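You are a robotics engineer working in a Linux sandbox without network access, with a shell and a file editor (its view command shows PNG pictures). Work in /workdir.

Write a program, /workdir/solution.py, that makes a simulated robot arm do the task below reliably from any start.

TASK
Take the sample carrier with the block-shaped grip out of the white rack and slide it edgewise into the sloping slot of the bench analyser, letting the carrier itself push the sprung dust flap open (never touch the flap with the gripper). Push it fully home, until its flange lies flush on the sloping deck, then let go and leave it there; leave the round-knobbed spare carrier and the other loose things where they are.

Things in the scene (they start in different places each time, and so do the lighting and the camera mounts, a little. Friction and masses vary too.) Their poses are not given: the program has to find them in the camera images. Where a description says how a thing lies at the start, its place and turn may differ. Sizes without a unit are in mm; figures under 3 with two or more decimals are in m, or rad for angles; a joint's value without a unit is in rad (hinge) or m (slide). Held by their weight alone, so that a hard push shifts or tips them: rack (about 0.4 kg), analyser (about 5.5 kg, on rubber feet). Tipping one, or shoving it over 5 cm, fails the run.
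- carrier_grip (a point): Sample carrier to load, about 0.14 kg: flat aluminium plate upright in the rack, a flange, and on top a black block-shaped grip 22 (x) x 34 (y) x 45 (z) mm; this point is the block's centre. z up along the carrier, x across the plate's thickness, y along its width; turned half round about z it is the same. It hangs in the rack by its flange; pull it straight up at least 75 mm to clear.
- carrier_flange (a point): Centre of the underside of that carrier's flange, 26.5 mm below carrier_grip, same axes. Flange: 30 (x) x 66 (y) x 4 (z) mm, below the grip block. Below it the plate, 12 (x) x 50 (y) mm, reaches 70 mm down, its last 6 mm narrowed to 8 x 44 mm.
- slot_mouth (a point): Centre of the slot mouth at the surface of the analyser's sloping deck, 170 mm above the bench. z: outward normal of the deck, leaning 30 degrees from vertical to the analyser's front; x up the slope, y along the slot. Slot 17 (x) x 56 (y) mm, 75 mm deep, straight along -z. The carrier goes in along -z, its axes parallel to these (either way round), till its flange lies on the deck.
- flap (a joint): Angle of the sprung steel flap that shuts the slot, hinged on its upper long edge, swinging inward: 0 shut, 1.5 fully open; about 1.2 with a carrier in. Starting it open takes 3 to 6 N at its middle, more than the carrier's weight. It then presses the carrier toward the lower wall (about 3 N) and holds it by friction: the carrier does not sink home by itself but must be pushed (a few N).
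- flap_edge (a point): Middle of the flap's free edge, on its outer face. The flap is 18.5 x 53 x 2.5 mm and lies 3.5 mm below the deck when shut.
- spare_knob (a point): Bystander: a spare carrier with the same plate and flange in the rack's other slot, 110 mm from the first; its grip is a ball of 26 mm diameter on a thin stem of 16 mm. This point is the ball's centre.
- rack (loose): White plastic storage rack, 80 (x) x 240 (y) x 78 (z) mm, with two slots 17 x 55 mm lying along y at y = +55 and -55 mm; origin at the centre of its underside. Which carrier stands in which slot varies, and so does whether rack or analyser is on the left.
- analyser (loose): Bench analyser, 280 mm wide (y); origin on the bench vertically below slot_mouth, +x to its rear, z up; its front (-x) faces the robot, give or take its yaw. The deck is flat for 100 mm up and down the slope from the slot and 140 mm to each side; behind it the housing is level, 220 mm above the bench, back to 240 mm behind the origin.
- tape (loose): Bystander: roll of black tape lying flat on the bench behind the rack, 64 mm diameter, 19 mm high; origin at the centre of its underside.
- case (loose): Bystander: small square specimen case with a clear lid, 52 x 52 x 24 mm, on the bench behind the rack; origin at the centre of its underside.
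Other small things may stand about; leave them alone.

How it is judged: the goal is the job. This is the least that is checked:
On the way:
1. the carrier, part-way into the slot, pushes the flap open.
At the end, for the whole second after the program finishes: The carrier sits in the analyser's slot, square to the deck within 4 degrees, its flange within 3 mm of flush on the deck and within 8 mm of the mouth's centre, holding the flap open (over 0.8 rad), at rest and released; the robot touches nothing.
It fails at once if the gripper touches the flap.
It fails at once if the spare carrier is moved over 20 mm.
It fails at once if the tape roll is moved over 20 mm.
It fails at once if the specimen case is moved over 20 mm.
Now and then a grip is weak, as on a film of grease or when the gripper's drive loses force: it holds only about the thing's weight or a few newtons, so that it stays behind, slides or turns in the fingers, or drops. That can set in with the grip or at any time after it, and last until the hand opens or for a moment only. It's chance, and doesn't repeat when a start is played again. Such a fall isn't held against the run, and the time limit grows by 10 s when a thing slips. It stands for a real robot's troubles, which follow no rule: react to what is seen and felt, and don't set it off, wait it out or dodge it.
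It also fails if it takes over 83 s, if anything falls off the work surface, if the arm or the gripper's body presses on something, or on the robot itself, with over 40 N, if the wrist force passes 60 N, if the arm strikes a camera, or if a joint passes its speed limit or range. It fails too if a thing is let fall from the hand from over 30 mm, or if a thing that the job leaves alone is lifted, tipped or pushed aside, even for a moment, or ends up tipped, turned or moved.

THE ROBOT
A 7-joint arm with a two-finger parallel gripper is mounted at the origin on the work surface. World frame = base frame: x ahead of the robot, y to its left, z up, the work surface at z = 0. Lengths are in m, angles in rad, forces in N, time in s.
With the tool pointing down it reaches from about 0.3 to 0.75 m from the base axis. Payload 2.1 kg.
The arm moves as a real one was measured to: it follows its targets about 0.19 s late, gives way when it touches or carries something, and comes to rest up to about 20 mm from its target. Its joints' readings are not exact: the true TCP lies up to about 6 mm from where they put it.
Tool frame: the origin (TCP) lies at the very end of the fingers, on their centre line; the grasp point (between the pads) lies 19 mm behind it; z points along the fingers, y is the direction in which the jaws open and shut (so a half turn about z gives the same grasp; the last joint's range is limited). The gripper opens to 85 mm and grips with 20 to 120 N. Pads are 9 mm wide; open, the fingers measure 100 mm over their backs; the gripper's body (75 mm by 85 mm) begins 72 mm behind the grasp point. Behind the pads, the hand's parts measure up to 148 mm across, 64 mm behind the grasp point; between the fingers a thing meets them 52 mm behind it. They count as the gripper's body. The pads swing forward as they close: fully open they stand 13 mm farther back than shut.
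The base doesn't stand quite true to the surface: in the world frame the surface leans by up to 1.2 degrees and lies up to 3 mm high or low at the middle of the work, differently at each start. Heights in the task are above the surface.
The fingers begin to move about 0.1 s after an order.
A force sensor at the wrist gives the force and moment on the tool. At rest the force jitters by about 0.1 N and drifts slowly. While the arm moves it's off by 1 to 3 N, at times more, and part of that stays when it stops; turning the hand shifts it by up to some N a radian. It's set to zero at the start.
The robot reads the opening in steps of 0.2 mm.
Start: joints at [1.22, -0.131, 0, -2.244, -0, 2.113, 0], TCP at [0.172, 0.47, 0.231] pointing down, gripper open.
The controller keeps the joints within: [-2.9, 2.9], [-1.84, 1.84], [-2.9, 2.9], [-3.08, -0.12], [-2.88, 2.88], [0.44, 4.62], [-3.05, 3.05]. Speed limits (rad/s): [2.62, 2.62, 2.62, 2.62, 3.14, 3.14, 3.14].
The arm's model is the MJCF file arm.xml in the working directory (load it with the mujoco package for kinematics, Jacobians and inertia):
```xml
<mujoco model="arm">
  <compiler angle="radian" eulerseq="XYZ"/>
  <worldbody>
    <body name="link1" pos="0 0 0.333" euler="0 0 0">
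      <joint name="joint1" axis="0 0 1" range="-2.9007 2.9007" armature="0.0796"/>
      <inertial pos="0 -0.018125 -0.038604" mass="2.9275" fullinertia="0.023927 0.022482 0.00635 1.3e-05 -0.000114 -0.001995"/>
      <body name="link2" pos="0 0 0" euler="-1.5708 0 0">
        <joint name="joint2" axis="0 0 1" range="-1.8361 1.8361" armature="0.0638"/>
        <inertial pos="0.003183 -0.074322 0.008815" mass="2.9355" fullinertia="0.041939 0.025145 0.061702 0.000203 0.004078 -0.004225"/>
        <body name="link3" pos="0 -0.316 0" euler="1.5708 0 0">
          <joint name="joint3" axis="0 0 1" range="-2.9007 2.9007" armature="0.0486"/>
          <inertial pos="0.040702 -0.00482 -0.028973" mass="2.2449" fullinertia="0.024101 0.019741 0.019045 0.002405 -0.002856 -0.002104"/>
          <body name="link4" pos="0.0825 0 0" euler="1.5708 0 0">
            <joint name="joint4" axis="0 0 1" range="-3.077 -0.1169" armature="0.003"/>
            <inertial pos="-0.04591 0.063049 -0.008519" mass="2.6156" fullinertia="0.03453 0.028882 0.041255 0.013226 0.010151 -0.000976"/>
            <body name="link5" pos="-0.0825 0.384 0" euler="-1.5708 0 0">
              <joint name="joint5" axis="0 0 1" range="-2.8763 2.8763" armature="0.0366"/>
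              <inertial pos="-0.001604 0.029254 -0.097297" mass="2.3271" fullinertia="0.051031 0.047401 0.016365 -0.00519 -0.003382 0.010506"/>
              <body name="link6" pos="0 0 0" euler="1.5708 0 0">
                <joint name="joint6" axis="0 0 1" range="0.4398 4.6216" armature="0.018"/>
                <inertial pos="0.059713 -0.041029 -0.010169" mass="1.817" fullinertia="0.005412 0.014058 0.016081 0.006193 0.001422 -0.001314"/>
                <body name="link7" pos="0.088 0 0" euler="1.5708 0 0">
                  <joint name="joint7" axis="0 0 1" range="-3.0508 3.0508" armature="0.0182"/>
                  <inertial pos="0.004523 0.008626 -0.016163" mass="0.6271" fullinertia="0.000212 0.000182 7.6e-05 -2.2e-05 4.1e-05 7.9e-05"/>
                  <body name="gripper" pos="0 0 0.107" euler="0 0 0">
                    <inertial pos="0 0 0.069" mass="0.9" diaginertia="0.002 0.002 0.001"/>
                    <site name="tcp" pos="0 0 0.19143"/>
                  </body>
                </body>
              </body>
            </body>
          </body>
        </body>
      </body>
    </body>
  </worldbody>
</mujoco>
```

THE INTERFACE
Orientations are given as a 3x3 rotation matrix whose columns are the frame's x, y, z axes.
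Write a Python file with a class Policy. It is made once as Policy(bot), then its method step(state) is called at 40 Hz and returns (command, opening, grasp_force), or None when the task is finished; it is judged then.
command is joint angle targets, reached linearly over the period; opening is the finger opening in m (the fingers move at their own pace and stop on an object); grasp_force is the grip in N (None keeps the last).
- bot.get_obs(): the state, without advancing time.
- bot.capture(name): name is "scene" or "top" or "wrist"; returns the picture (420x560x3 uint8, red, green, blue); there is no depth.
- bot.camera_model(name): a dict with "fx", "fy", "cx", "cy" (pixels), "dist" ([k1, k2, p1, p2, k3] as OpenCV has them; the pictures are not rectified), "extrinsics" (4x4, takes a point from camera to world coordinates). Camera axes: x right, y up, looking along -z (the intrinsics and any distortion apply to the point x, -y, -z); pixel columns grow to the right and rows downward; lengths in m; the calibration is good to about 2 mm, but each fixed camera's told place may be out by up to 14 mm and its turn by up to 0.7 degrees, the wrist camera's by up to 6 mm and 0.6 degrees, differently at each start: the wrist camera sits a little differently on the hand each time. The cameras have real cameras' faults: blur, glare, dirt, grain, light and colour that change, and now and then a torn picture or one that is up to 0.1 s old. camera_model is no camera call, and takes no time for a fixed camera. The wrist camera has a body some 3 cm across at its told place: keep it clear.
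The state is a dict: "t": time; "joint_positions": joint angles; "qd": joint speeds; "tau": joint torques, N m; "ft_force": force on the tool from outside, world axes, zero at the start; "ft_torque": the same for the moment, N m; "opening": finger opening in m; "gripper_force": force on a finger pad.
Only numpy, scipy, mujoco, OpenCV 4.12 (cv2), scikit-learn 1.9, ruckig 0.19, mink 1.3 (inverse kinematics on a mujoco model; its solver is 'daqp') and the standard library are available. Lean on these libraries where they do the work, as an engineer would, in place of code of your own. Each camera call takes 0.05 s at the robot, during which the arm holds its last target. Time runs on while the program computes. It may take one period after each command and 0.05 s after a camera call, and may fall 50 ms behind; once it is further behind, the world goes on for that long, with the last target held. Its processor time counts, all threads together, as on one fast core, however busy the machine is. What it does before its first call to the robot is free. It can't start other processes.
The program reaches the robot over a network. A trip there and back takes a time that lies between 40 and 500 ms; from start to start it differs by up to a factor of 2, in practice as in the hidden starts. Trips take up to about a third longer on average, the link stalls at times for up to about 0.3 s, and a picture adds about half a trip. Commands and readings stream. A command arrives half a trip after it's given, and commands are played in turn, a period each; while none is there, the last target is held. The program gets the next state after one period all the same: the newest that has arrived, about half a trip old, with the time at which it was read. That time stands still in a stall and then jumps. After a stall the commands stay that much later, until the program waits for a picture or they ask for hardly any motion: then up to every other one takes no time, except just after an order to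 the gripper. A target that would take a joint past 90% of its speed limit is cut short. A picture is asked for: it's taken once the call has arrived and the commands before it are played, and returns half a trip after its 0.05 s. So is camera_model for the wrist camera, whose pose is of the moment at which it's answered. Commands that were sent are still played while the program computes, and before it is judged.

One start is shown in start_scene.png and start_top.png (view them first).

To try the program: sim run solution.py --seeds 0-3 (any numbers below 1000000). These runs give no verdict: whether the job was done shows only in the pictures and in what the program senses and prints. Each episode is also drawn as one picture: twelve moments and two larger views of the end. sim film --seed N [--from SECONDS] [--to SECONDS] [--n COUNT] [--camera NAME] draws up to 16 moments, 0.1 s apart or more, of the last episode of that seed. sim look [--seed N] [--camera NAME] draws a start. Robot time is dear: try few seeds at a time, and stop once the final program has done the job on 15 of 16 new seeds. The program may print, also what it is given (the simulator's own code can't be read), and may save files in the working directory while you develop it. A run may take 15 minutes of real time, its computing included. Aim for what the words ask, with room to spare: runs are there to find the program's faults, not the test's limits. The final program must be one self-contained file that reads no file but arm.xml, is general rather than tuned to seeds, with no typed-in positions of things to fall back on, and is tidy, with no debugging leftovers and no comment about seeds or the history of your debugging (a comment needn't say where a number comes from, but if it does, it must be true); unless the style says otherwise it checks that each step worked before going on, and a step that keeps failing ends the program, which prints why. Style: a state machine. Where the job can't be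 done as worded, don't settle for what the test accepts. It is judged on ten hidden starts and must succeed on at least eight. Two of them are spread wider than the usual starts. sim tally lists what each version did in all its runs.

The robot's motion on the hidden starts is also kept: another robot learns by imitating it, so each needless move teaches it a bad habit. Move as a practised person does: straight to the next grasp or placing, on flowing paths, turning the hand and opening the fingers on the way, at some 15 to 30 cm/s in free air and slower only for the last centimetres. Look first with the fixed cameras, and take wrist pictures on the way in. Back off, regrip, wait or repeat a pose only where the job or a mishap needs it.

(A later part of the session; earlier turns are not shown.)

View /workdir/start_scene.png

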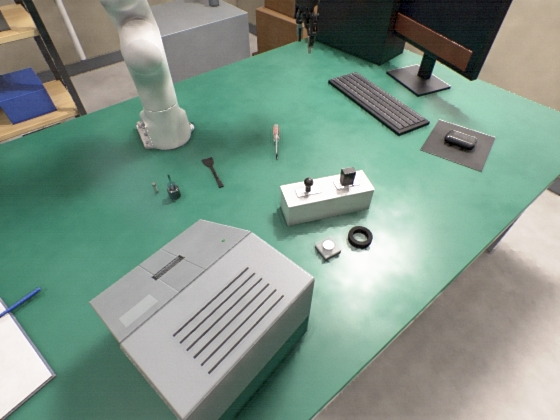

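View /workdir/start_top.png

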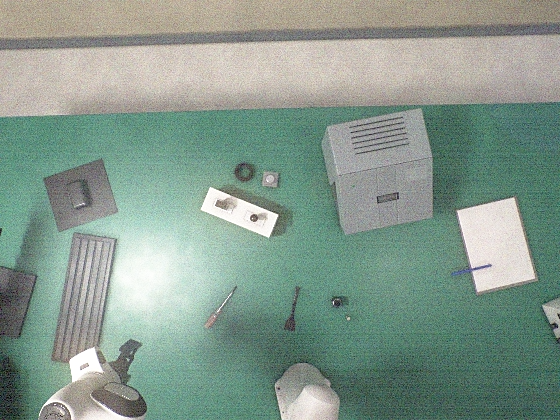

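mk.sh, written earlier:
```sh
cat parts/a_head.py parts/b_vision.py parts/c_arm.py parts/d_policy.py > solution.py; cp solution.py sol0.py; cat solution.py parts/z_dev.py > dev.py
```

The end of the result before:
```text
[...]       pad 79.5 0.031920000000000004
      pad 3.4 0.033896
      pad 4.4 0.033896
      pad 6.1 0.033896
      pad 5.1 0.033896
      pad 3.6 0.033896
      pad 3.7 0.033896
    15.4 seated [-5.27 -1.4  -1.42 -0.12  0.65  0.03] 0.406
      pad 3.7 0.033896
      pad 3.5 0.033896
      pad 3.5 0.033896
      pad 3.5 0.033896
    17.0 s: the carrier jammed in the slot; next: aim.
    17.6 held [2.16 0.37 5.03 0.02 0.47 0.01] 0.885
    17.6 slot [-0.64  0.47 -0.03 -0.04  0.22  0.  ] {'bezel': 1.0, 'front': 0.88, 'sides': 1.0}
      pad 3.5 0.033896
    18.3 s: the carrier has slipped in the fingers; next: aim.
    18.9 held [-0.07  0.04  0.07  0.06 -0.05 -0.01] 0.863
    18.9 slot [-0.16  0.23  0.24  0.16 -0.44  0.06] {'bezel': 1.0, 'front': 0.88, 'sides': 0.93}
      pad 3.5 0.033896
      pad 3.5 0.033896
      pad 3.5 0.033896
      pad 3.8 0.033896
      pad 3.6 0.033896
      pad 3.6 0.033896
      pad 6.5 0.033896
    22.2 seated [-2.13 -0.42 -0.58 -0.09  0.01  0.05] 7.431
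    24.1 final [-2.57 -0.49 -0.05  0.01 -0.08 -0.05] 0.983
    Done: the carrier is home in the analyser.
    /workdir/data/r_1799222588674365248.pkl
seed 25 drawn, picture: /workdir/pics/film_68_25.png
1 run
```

```bash
cd /workdir && cat mk.sh && wc -l parts/*.py && cat parts/a_head.py parts/d_policy.py
```

```bash
cd /workdir && cat parts/b_vision.py
```

```bash
cd /workdir && cat parts/c_arm.py; cat parts/z_dev.py parts/z_weak.py; sim tally
```

```text
cat parts/a_head.py parts/b_vision.py parts/c_arm.py parts/d_policy.py > solution.py; cp solution.py sol0.py; cat solution.py parts/z_dev.py > dev.py
   98 parts/a_head.py
  341 parts/b_vision.py
  192 parts/c_arm.py
  596 parts/d_policy.py
   24 parts/z_dev.py
   12 parts/z_drop.py
   10 parts/z_side.py
   12 parts/z_weak.py
 1285 total
"""Load the block-gripped sample carrier into the sloping slot of the bench analyser.

The top camera finds rack and analyser roughly. The wrist camera, calibrated on the
fingertips, then measures the carrier in the rack, the carrier in the hand and the slot
by fitting their edges. The arm is soft and sticky, so its targets are computed from a
model of its stiffness and friction. Policy is the state machine that does the job.

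Poses are 4x4 matrices; lengths are in m.
"""
from collections import Counter, deque

import cv2
import mink
import mujoco
import numpy as np
from numpy.lib.stride_tricks import sliding_window_view
from scipy.interpolate import CubicSpline
from scipy.spatial.transform import Rotation

cv2.setNumThreads(1)

DT = 0.025
MM = 0.001
UP = np.array([0.0, 0.0, 1.0])


class Failure(Exception):
    """A step can't be done; the message says why."""


# ---------------------------------------------------------------------------- geometry

def pose(xyz=(0, 0, 0), rotvec=(0, 0, 0)):
    T = np.eye(4)
    T[:3, :3] = Rotation.from_rotvec(rotvec).as_matrix()
    T[:3, 3] = xyz
    return T


def shift(x=0.0, y=0.0, z=0.0):
    return pose((x, y, z))


def apply(T, points):
    return np.asarray(points) @ T[:3, :3].T + T[:3, 3]


def offset(A, B):
    """Shift and rotation vector of B in A's frame, as one 6-vector."""
    T = inv(A) @ B
    return np.r_[T[:3, 3], Rotation.from_matrix(T[:3, :3]).as_rotvec()]


def unit(v):
    return v / (np.linalg.norm(v, axis=-1, keepdims=True) + 1e-12)


def smoothstep(u):
    u = np.clip(u, 0.0, 1.0)
    return u * u * (3 - 2 * u)


def box(x, y, low, high):
    """Corners of a box that is centred in x and y, from its half widths and heights in mm."""
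    return MM * np.array([(a, b, c) for a in (-x, x) for b in (-y, y) for c in (low, high)])


inv = np.linalg.inv
FLIP = pose(rotvec=(np.pi, 0, 0))
HALF_TURN = pose(rotvec=(0, 0, np.pi))

# The carrier's frame is carrier_flange, the slot's is slot_mouth.
RACK_TOP = 78 * MM
RACK_SLOT_Y = 55 * MM
PLATE_LENGTH = 70 * MM
GRIP_WIDTH = 34 * MM
HOUSING_TOP = 220 * MM
VENTS_X = 185 * MM
SLOT_IN_ANALYSER = pose((0, 0, 170 * MM), (0, -np.pi / 6, 0))
CARRIER_BOXES = (box(6, 25, -70, 0), box(15, 33, 0, 4), box(11, 17, 4, 49))
GRIP_CENTRE = shift(z=26.5 * MM)
# A fallen carrier rests on its flange's rim and its plate's end, with -x or with y up.
LYING = shift(z=14.9 * MM) @ pose(rotvec=(0, np.radians(82), 0))
ON_EDGE = shift(z=32.7 * MM) @ pose(rotvec=(0, np.radians(83), 0)) @ pose(rotvec=UP * np.pi / 2)


def slanted_grip(degrees):
    return GRIP_CENTRE @ pose(rotvec=(0, -np.radians(degrees), 0)) @ shift(z=-12 * MM) @ FLIP


# Tool poses in the carrier's frame. The jaws close across the block's width, so that the wrist
# camera faces the plate. The leaning grip is for an analyser too near the arm for the top grip.
# The turning grip comes straight down on a fallen carrier; it can't reach the slot.
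TOP_GRIP = shift(z=8.5 * MM) @ FLIP
LEANING_GRIP = slanted_grip(20)
BENCH_GRIPS = [slanted_grip(degrees) for degrees in (55, 65, 45, 72, 38)]
TURNING_GRIP = slanted_grip(82)


# ----------------------------------------------------------------------------- the job

FAST = 0.28
OPEN = 85 * MM
AJAR = 58 * MM
GRIP_FORCE = 80.0
WEIGHT = 1.4
LIFT = 85 * MM
STANDOFF = 45 * MM
HAND_POINTS = MM * np.array([(0, -35, 0), (0, 35, 0), (0, -70, -83), (0, 70, -83), (38, 0, -91), (-38, 0, -91)])


class Policy:
    """A state machine: each state is a generator that yields motion and returns the next state.

    survey > approach > grasp > carry > aim > insert > release > verify

    A jam leads back to aim. A weak grip or a bad slip leads to put_back and a new grasp.
    A carrier that has fallen on the bench is fetched by search > inspect > pick_up > grasp,
    with topple first if it stands on its edge, and turn_round if it points the wrong way.
    A state entered more often than TRIES allows ends the program.
    """

    TRIES = {"survey": 4, "approach": 7, "grasp": 7, "aim": 9, "insert": 6, "verify": 3,
             "put_back": 6, "search": 2, "inspect": 5}

    def __init__(self, bot):
        self.bot = bot
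        self.arm = Arm()
        self.state = self.q = self.command = None
        self.recent = deque(maxlen=6)
        self.opening = OPEN
        self.push = np.zeros(3)
        self.free = True
        self.wrist = self.mount = None
        self.start = self.first_look = self.top_error = None
        self.rack = self.side = self.slot = None
        self.carrier = self.place = self.spot = self.new_spot = None
        self.grip, self.held = TOP_GRIP, None
        self.jams, self.seated = 0, False
        self.trouble = None
        self.machine = self.run()

    def step(self, state):
        self.sense(state)
        motion = next(self.machine, None)
        if motion is None:
            return None
        self.q = motion[0]
        self.command = self.arm.target(*motion, self.push)
        return self.command, self.opening, GRIP_FORCE

    def run(self):
        self.q = self.command = self.start = self.state["joint_positions"]
        visits = Counter()
        state = self.survey
        try:
            while state:
                name = state.__name__
                visits[name] += 1
                if visits[name] > self.TRIES.get(name, np.inf):
                    raise Failure(f"{name} keeps failing; the last trouble: {self.trouble}")
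                state = yield from state()
            print("Done: the carrier is home in the analyser.")
        except Failure as why:
            print(f"Stopped: {why}.")

    def retry(self, state, trouble):
        self.trouble = trouble
        print(f"{self.state['t']:.1f} s: {trouble}; next: {state.__name__}.")
        return state

    # Senses

    def sense(self, state):
        self.state = state
        self.arm.observe(state, self.free)
        if not self.recent or state["t"] > self.recent[-1]["t"]:
            self.recent.append(state)

    def tool(self):
        return self.arm.tool(self.state["joint_positions"])

    def force(self):
        return np.median([state["ft_force"] for state in list(self.recent)[-3:]], axis=0)

    def still(self):
        return np.linalg.norm(self.tool()[:3, 3] - self.arm.tool(self.recent[0]["joint_positions"])[:3, 3]) < 0.4 * MM

    def empty_handed(self):
        return self.state["opening"] < GRIP_WIDTH - 8 * MM

    def grip_weak(self):
        return max(state["gripper_force"] for state in list(self.recent)[-2:]) < 0.7 * GRIP_FORCE

    def slanted(self):
        return self.grip is not TOP_GRIP

    def over_rack(self, tool, radius):
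        return self.place == "rack" and np.linalg.norm(offset(self.rack @ shift(y=self.side), tool)[:2]) < radius

    def depth(self, mouth, q=None):
        """How far the held carrier's tip is inside a slot, by the readings or at q."""
        tool = self.tool() if q is None else self.arm.tool(q)
        return -apply(inv(mouth) @ tool @ self.held, (0, 0, -PLATE_LENGTH))[2]

    def look(self):
        """Take a wrist picture at rest, and plan on from where the arm really is."""
        yield from self.hold(0.1)
        image = self.bot.capture("wrist")
        self.sense(self.bot.get_obs())
        self.arm.zero_torques(self.state, self.command)
        self.q = self.state["joint_positions"]
        return Picture(image, self.wrist, self.tool() @ self.mount)

    def look_from_above(self):
        model = self.bot.camera_model("top")
        return Picture(self.bot.capture("top"), model, model["extrinsics"] @ FLIP)

    def hide_hand(self, picture):
        """Leave out what the hand's knuckles and the held carrier cover in a wrist picture."""
        picture.hide([(130, 310), (540, 310), (560, 420), (30, 420)])
        if self.held is not None:
            for corners in CARRIER_BOXES:
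                picture.hide(picture.project(apply(self.tool() @ self.held, corners)))

    def measure_rack(self, picture):
        self.hide_hand(picture)
        guesses = picture.nearer_and_farther(self.rack, sorted(range(-24, 25, 6), key=abs))
        rack, match = picture.locate(RACK, guesses, (60, 60), (20, 20, 15, 1, 1, 4), 3, self.rack)
        dbg('rack', offset(self.rack, rack), match)
        found = match["sides"] > 0.55 and match["ends"] > 0.4
        if found:
            self.rack = rack
        return found

    def measure_slot(self, picture):
        self.hide_hand(picture)
        guesses = picture.nearer_and_farther(self.slot, sorted(range(-20, 21, 5), key=abs))
        slot, match = picture.locate(DECK, guesses, (45, 45), (20, 20, 15, 1, 1, 3), 3, self.slot)
        dbg('slot', offset(self.slot, slot), match)
        found = match["sides"] > 0.45 and match["sides"] + max(match["front"], match["bezel"]) > 1.35
        if found:
            self.slot = slot
        return found

    def measure_held(self, picture):
        """Update the carrier's pose in the hand; returns how far its tip has moved, or None."""
        expected = self.tool() @ self.held
        carrier, match = find_in_hand(picture, expected, CARRIER_FACE if self.slanted() else HELD_CARRIER)
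        dbg('held', offset(expected, carrier), match)
        if match < 0.55:
            return None
        self.held = inv(self.tool()) @ carrier
        tip = (0, 0, -PLATE_LENGTH)
        return np.linalg.norm((apply(inv(expected) @ carrier, tip) - tip) * (1, 1, 0.5))

    # Motion

    def hold(self, seconds, until=lambda: False):
        for _ in range(round(seconds / DT)):
            if until():
                break
            yield self.q, np.zeros(7), np.zeros(7)

    def path(self):
        return Path(self.arm.tool(self.q))

    def follow(self, path, pace=lambda: 1.0):
        """Follow a path at the share of its speed that `pace` asks for; False if it asks for 0."""
        motion = path.motion(self.arm, self.q)
        progress, rate, stopping = 0.0, 1.0, False
        while progress < len(motion) - 1:
            wanted = pace()
            stopping = stopping or wanted == 0
            change = np.clip((0.0 if stopping else wanted) - rate, -0.1, 0.1)
            rate += change
            if rate < 0.01:
                break
            i = int(progress)
            q, qd, qdd = motion[i] + (motion[i + 1] - motion[i]) * (progress - i)
            yield q, qd * rate, qdd * rate ** 2 + qd * change / DT
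            progress += rate
        return not stopping

    def withdraw(self, direction, distance, speed):
        path = self.path()
        yield from self.follow(path.line(pose(direction * distance) @ path.poses[0], speed))

    def clearance(self, tools):
        """Least distance from hand and carrier to analyser, rack and spare, for each tool pose."""
        points = [*HAND_POINTS, self.mount[:3, 3] + (0, 0, 15 * MM)]
        if self.held is not None:
            points += [*apply(self.held, np.vstack(CARRIER_BOXES[:2]))]
        points = np.array([apply(T, points) for T in tools])
        x, y, z = np.moveaxis(apply(SLOT_IN_ANALYSER @ inv(self.slot), points), 2, 0)
        analyser = np.max([apply(inv(self.slot), points)[..., 2], z - HOUSING_TOP, abs(y) - 0.14, -0.1 - x, x - 0.24], 0)
        x, y, z = np.moveaxis(apply(inv(self.rack), points), 2, 0)
        rack = np.max([abs(x) - 0.04, abs(y) - 0.12, z], 0)
        spare = np.max([abs(x) - 0.015, abs(y + self.side) - 0.015, z - 0.046], 0)
        return np.min([analyser, rack, spare], 0).min(1)

    def sweep(self, path, goal, arrival, margin, rising=False):
        """Extend a path to `goal` by the lowest arc that keeps clear, coming in along -arrival.

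        The arc bows outward where a straight way would pass close to the arm's base.
        """
        start = path.poses[-1]
        a, b = start[:3, 3], goal[:3, 3]
        span = np.linalg.norm(b - a)
        postures = self.arm.solve(start, self.q, self.q), self.arm.posture(goal)
        if postures[1] is None:
            raise Failure("a pose is out of the arm's reach")
        # On a long turn the short way round may run into the last joint's limit.
        turn = max(abs(postures[1][6] - postures[0][6]), np.linalg.norm(offset(start, goal)[3:]))
        turning = self.arm if turn > 2 else None
        leave = UP * (max(b[2] - a[2], 0) / 2 + min(span / 4, 0.04)) if rising else (b - a) / 4
        radii = np.linalg.norm(np.linspace(a, b, 20)[:, :2], axis=1)
        bow = max(min(radii[0], radii[-1], 0.36) - radii.min(), 0)
        arcs = []
        for rise in np.arange(0, 0.25, 0.02):
            controls = [a + leave + UP * rise, b + arrival * (min(span / 4, 0.05) + rise)]
            if bow > 0.01:
                controls.insert(1, np.mean(controls, 0) + unit((unit(a) + unit(b)) * (1, 1, 0)) * bow * 3)
            tools = np.array(Path(start).curve(controls, goal, FAST, postures, turning).poses)
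            room = self.clearance(tools)
            near_ends = [room[i] + 0.25 * np.linalg.norm(tools[:, :3, 3] - end, axis=1) - 3 * MM
                         for i, end in ((0, a), (-1, b))]
            shortfall = (np.minimum(margin, np.min(near_ends, 0)) - room).max()
            arcs.append((shortfall + 0.05 * rise, room[1:-1].min(), controls))
            if shortfall <= 0:
                break
        _, room, controls = min(arcs, key=lambda arc: arc[0])
        dbg('rise', len(arcs), room)
        if room < 0:
            raise Failure("there is no clear way for the hand")
        return path.curve(controls, goal, FAST, postures, turning)

    def over(self, mouth, depth, across=0.0):
        """The tool pose that puts the held carrier's tip at a depth in a slot.

        With a slanted grip it goes into the analyser the other way round, to keep the hand upright.
        """
        carrier = mouth @ shift(x=across, z=PLATE_LENGTH - depth)
        return (carrier @ HALF_TURN if self.slanted() and mouth is self.slot else carrier) @ inv(self.held)

    def can_load(self, grip):
        """Whether the arm can make the stroke into the analyser with this grip, with some reach to spare."""
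        slot = self.slot @ shift(x=-10 * MM) if grip is TOP_GRIP else self.slot @ HALF_TURN
        heights = (0, PLATE_LENGTH, PLATE_LENGTH + STANDOFF)
        return all(self.arm.posture(slot @ shift(z=z) @ grip) is not None for z in heights)

    def can_fetch(self, grasp, back):
        """Whether the hand can come in to a grasp on the bench from `back` away, and lift."""
        way = [grasp @ shift(z=-back), grasp, shift(z=LIFT) @ grasp]
        return self.clearance(way).min() > 8 * MM and all(self.arm.posture(T) is not None for T in way)

    def bench_grip(self, carrier):
        """A grip on a fallen carrier that also works at the slot, and how far back to start; or None."""
< truncated lines 369-425 >
... = (self.side, -self.side) if self.carrier is None else (self.side,)
        fits = {y: picture.locate(STANDING_CARRIER, [self.rack @ shift(y=y)], (4, 4), (2, 2, 0.5, 0.2, 0.2, 3))
                for y in sides}
        side = max(fits, key=lambda y: fits[y][1]["block"])
        carrier, match = fits[side]
        dbg('standing', offset(self.rack @ shift(y=side), carrier), [f[1] for f in fits.values()])
        if match["block"] < 0.5:
            return self.retry(self.approach if self.carrier is None else self.search,
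                              "the carrier doesn't show in the rack")
        if side != self.side:
            self.side = side
            return self.retry(self.approach, "the block grip is in the other slot")
        self.carrier, self.place = carrier, "rack"
        self.grip = TOP_GRIP if self.can_load(TOP_GRIP) or not self.can_load(LEANING_GRIP) else LEANING_GRIP
        return self.grasp

    def grasp(self):
        """Come down around the grip block, close on it and feel that the grip is firm."""
        goal = self.carrier @ self.grip
        path = self.path()
        height = -offset(goal, path.poses[0])[2]
        if height > 55 * MM:
            path.curve([apply(goal, (0, 0, -(height + 45 * MM) / 2))], goal @ shift(z=-45 * MM), 0.2)
        if height > 20 * MM:
            path.line(goal @ shift(z=-15 * MM), 0.15)
            yield from self.follow(path.line(goal, 0.06))
        self.opening, self.free = 0.0, False
        yield from self.hold(2.0, until=lambda: self.empty_handed() or self.state["gripper_force"] > 5)
        touched = self.state["t"]
        yield from self.hold(1.0, until=lambda: not self.grip_weak() or self.state["t"] > touched + 0.2)
        dbg('grasp', offset(goal, self.tool()), self.state['opening'], self.state['gripper_force'])
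        if abs(self.state["opening"] - GRIP_WIDTH) > 5 * MM:
            yield from self.let_go()
            yield from self.withdraw(-goal[:3, 2], 0.07, 0.15)
            again = {"rack": self.approach, "analyser": self.verify, "bench": self.pick_up}[self.place]
            return self.retry(again, "the fingers missed the grip")
        if self.grip_weak():
            self.opening = AJAR
            yield from self.hold(2.0, until=lambda: self.state["opening"] > GRIP_WIDTH + 8 * MM)
            return self.retry(self.grasp, "the grip is weak")
        # The pads centre and square the block; the rest is as it stood.
        x, _, z, _, turn, _ = offset(inv(self.grip), inv(self.tool()) @ self.carrier)
        self.held = inv(self.grip) @ pose((x, 0, z), (0, turn, 0))
        self.jams, self.seated = 0, False
        if self.grip is TURNING_GRIP:
            return self.turn_round
        return self.insert if self.place == "analyser" else self.carry

    def carry(self):
        """Draw the carrier straight out of the rack, or off the bench, and swing it over the slot."""
        self.arm.load = -WEIGHT * UP
        path = self.path()
        start = path.poses[0]
        path.line(pose(self.rack[:3, 2] * LIFT) @ start, 0.16)
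        self.sweep(path, self.over(self.slot, -STANDOFF, 3 * MM), self.slot[:3, 2], 35 * MM, rising=True)

        def pace():
            self.free = np.linalg.norm(self.tool()[:3, 3] - start[:3, 3]) > PLATE_LENGTH
            stop = self.empty_handed() or self.grip_weak() and self.over_rack(self.arm.tool(self.q), 30 * MM)
            return 0.0 if stop else 1.0

        if (yield from self.follow(path, pace)):
            return self.aim
        return self.lost if self.empty_handed() else self.retry(self.put_back, "the grip has gone weak")

    def lost(self):
        """The fingers have closed on nothing: look where the carrier is likely to be."""
        tool = self.tool()
        in_slot = np.linalg.norm(offset(self.slot, tool)[:2]) < 20 * MM and self.depth(self.slot) > -35 * MM
        self.opening, self.held = AJAR, None
        self.push, self.arm.load = np.zeros(3), np.zeros(3)
        if in_slot:
            yield from self.withdraw(self.slot[:3, 2], 0.05, 0.15)
            again = self.verify
        elif self.over_rack(tool, 50 * MM):
            again = self.approach
        elif self.place == "bench" and np.linalg.norm(offset(self.carrier @ self.grip, tool)[:3]) < 0.1:
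            again = self.inspect
        else:
            again = self.search
        return self.retry(again, "the carrier slipped out of the fingers")

    def aim(self):
        """Measure the slot and the carrier in the hand in one picture."""
        self.free = True
        picture = yield from self.look()
        if self.empty_handed():
            return self.lost
        slip = self.measure_held(picture)
        if not self.measure_slot(picture) or slip is None:
            goal = self.over(self.slot, -STANDOFF - 10 * MM, 8 * MM)
            yield from self.follow(self.path().line(goal, 0.1))
            return self.retry(self.aim, "slot and carrier don't both show clearly")
        if slip < 2 * MM:
            return self.insert

        _, _, slide, _, turn, _ = offset(inv(self.grip), self.held)
        goal = self.over(self.slot, -20 * MM)
        if abs(turn) > np.radians(15) or slide < -22 * MM or self.arm.posture(self.over(self.slot, PLATE_LENGTH)) is None:
            return self.retry(self.put_back, "the carrier has slipped too far in the fingers")
        yield from self.follow(self.path().line(goal, 0.1))
        return self.retry(self.aim, "the carrier has slipped in the fingers")

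    def insert(self):
        """Push the flap open with the plate, slide home, and feel the flange land."""
        slot, normal = self.slot, self.slot[:3, 2]
        across = (0.0, -1.2 * MM, 1.2 * MM)[self.jams % 3]
        path, start = self.path(), self.depth(slot, self.q)
        if start < -15 * MM:
            path.curve([self.over(slot, (start - 10 * MM) / 2, across)[:3, 3]], self.over(slot, -10 * MM, across), 0.09)
        if start < 0:
            path.line(self.over(slot, -2 * MM, across), 0.04).line(self.over(slot, 8 * MM, across), 0.02)
        # The flap presses the plate onto the lower wall. The path runs on past the seat, in
        # case the grip gives, but keeps the fingertips above the deck.
        if start < 58 * MM:
            path.line(self.over(slot, 62 * MM, -2 * MM), 0.06)
        beyond = max(offset(slot, self.over(slot, PLATE_LENGTH))[2] - 2 * MM, 3 * MM)
        path.line(self.over(slot, PLATE_LENGTH, -2 * MM), 0.025)
        path.line(self.over(slot, PLATE_LENGTH + beyond, -2 * MM), 0.005)
        zero = self.force()

        def resistance():
            return (self.force() - zero) @ normal

        def seated():
            return self.depth(slot) > 65 * MM and resistance() > 7 and self.still()

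        def pace():
            depth, planned = self.depth(slot), self.depth(slot, self.q)
            self.free = depth < -4 * MM
            self.push = -normal * np.interp(planned / MM, (2, 6, 14, 24), (0, 6, 6, 3))
            if self.empty_handed() or seated() or resistance() > 17:
                return 0.0
            return 0.35 if planned > 8 * MM > depth else 1.0

        yield from self.follow(path, pace)
        for _ in range(60):
            if seated() or self.empty_handed() or self.depth(slot) < 55 * MM and resistance() > 12:
                break
            self.push = self.push - normal * 4 * DT
            yield from self.hold(DT)
        dbg('seated', offset(slot, self.tool() @ self.held), resistance())
        if self.empty_handed():
            return self.lost
        if seated():
            self.seated = True
            return self.release

        self.jams += 1
        self.q, self.push = self.state["joint_positions"], np.zeros(3)
        yield from self.withdraw(normal, self.depth(slot) + 25 * MM, 0.08)
        return self.retry(self.put_back if self.jams == 3 else self.aim, "the carrier jammed in the slot")

    def release(self):
        """Open the fingers and draw the hand straight back."""
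        yield from self.let_go()
        yield from self.withdraw(self.slot[:3, 2], 0.08, 0.18)
        return self.verify

    def verify(self):
        """See that the carrier stands flush in the slot; if it stands proud, push it again."""
        self.free = True
        picture = yield from self.look()
        carrier, match = find_in_slot(picture, self.slot)
        dbg('final', offset(self.slot, carrier), match)
        if match < 0.45:
            return self.retry(self.verify if self.seated else self.search, "the carrier doesn't show in the slot")
        if self.seated and offset(self.slot, carrier)[2] < 6 * MM:
            return None
        self.carrier, self.place = carrier, "analyser"
        return self.retry(self.grasp, "the carrier stands proud of the deck")

    def put_back(self):
        """Stand the carrier in the rack again, to grip it afresh."""
        if self.place != "rack":
            raise Failure(f"{self.trouble}, and this grip can't stand it in the rack")
        mouth = self.rack @ shift(y=self.side)
        if not self.over_rack(self.tool(), 15 * MM) or self.depth(mouth, self.q) < 5 * MM:
            self.free = True
            goal = self.over(mouth, -20 * MM)
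            yield from self.follow(self.sweep(self.path(), goal, UP, 30 * MM),
                                   lambda: 0.0 if self.empty_handed() else 1.0)
            picture = yield from self.look()
            if self.empty_handed():
                return self.lost
            slip = self.measure_held(picture)
            self.measure_rack(picture)
            mouth = self.rack @ shift(y=self.side)
            if slip is not None and slip > 8 * MM:
                return self.retry(self.put_back, "the carrier is still slipping")
        path = self.path()
        if self.depth(mouth, self.q) < 0:
            path.line(self.over(mouth, -5 * MM), 0.05).line(self.over(mouth, 12 * MM), 0.025)
        if self.depth(mouth, self.q) < 55 * MM:
            path.line(self.over(mouth, 60 * MM), 0.06)
        zero = self.force()
        self.free = False
        yield from self.follow(path.line(self.over(mouth, PLATE_LENGTH + 1 * MM), 0.03),
                               lambda: 0.0 if (self.force() - zero)[2] > 6 or self.empty_handed() else 1.0)
        yield from self.hold(1.0, until=lambda: self.depth(mouth) > 65 * MM)
        if self.depth(mouth) < 45 * MM and not self.empty_handed():
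            self.q = self.state["joint_positions"]
            yield from self.withdraw(UP, max(self.depth(mouth), 0) + 20 * MM, 0.08)
            return self.retry(self.put_back, "the carrier caught on the rack")
        yield from self.let_go()
        yield from self.withdraw(-self.tool()[:3, 2], 0.06, 0.18)
        return self.approach

    def search(self):
        """Clear the top camera's view and find what has appeared on the bench."""
        self.free = True
        yield from self.follow(self.sweep(self.path(), self.arm.tool(self.start), UP, 50 * MM, rising=True))
        spot = find_fallen(self.first_look, self.look_from_above(), self.top_error @ self.rack)
        if spot is None:
            return self.retry(self.search, "the carrier doesn't show on the bench")
        self.spot = inv(self.top_error) @ spot @ shift(z=-FALLEN_PATTERN.height)
        return self.inspect

    def inspect(self):
        """See from above how the fallen carrier lies."""
        self.opening, self.free = AJAR, True
        x, y = self.spot[:2, 3] * max(1.0, 0.32 / np.linalg.norm(self.spot[:2, 3]))
        goal = pose((x, y, HOUSING_TOP + 0.04), UP * np.arctan2(y, x)) @ FLIP
        yield from self.follow(self.sweep(self.path(), goal, UP, 50 * MM, rising=True))
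        picture = yield from self.look()
        self.hide_hand(picture)
        spots = [self.spot @ pose(rotvec=UP * np.radians(end + turn)) for end in (0, 180) for turn in range(-30, 31, 6)]
        for rest, then in ((LYING, self.pick_up), (ON_EDGE, self.topple)):
            carrier, match = find_on_bench(picture, [spot @ rest for spot in spots], 55, rest is ON_EDGE)
            dbg('lying', offset(self.spot @ rest, carrier), match)
            if match > 0.68:
                self.carrier, self.place, self.spot = carrier, "bench", carrier @ inv(rest)
                return then
        return self.retry(self.inspect, "the fallen carrier can't be made out")

    def topple(self):
        """Tip a carrier that stands on its edge over onto bare bench, with the closed fingers."""
        base = self.carrier @ inv(ON_EDGE)
        crowded = {way: clutter(self.first_look, self.top_error @ base @ shift(y=way * 45 * MM)) for way in (-1, 1)}
        way = min(crowded, key=crowded.get)
        block = base @ shift(x=26 * MM, z=42 * MM)
        block = (block if block[:3, 0] @ self.tool()[:3, 0] > 0 else block @ HALF_TURN) @ FLIP
        beside, through = (pose(base[:3, 1] * way * y * MM) @ block for y in (-30, 22))
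        dbg('topple', crowded, self.clearance([beside, through]).min())
        if crowded[way] > 0.08 or self.clearance([beside, through]).min() < 8 * MM:
            raise Failure("the fallen carrier stands on its edge with no room to tip it over")
        self.opening = 0.0
        path = self.sweep(self.path(), beside @ shift(z=-20 * MM), UP, 30 * MM)
        yield from self.follow(path.line(beside, 0.08).line(through, 0.04))
        self.spot = base @ shift(y=way * 45 * MM)
        return self.inspect

    def pick_up(self):
        """Come in to the fallen carrier's grip block, and measure it again from there."""
        self.grip, back = self.bench_grip(self.carrier) or (TURNING_GRIP, 60 * MM)
        if self.grip is TURNING_GRIP:
            self.new_spot = self.better_spot()
        goal = self.carrier @ self.grip @ shift(z=-back)
        self.free = True
        yield from self.follow(self.sweep(self.path(), goal, -goal[:3, 2], 30 * MM))
        picture = yield from self.look()
        self.hide_hand(picture)
        carrier, match = find_on_bench(picture, picture.nearer_and_farther(self.carrier, (0, -4, 4, -8, 8)), 20)
        dbg('lying', offset(self.carrier, carrier), match)
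        if match < 0.55:
            return self.retry(self.inspect, "the fallen carrier doesn't show from close by")
        self.carrier = carrier
        return self.grasp

    def turn_round(self):
        """Lift the fallen carrier, turn it and lay it down again."""
        goal = shift(z=2 * MM) @ self.new_spot @ LYING @ inv(self.held)
        path = self.path()
        path.line(shift(z=LIFT) @ path.poses[0], 0.16)
        self.sweep(path, shift(z=LIFT) @ goal, UP, 20 * MM).line(shift(z=15 * MM) @ goal, 0.16).line(goal, 0.04)
        if not (yield from self.follow(path, lambda: 0.0 if self.empty_handed() else 1.0)):
            return self.lost
        self.opening, self.held, self.spot = AJAR, None, self.new_spot
        yield from self.hold(0.3)
        return self.inspect
```

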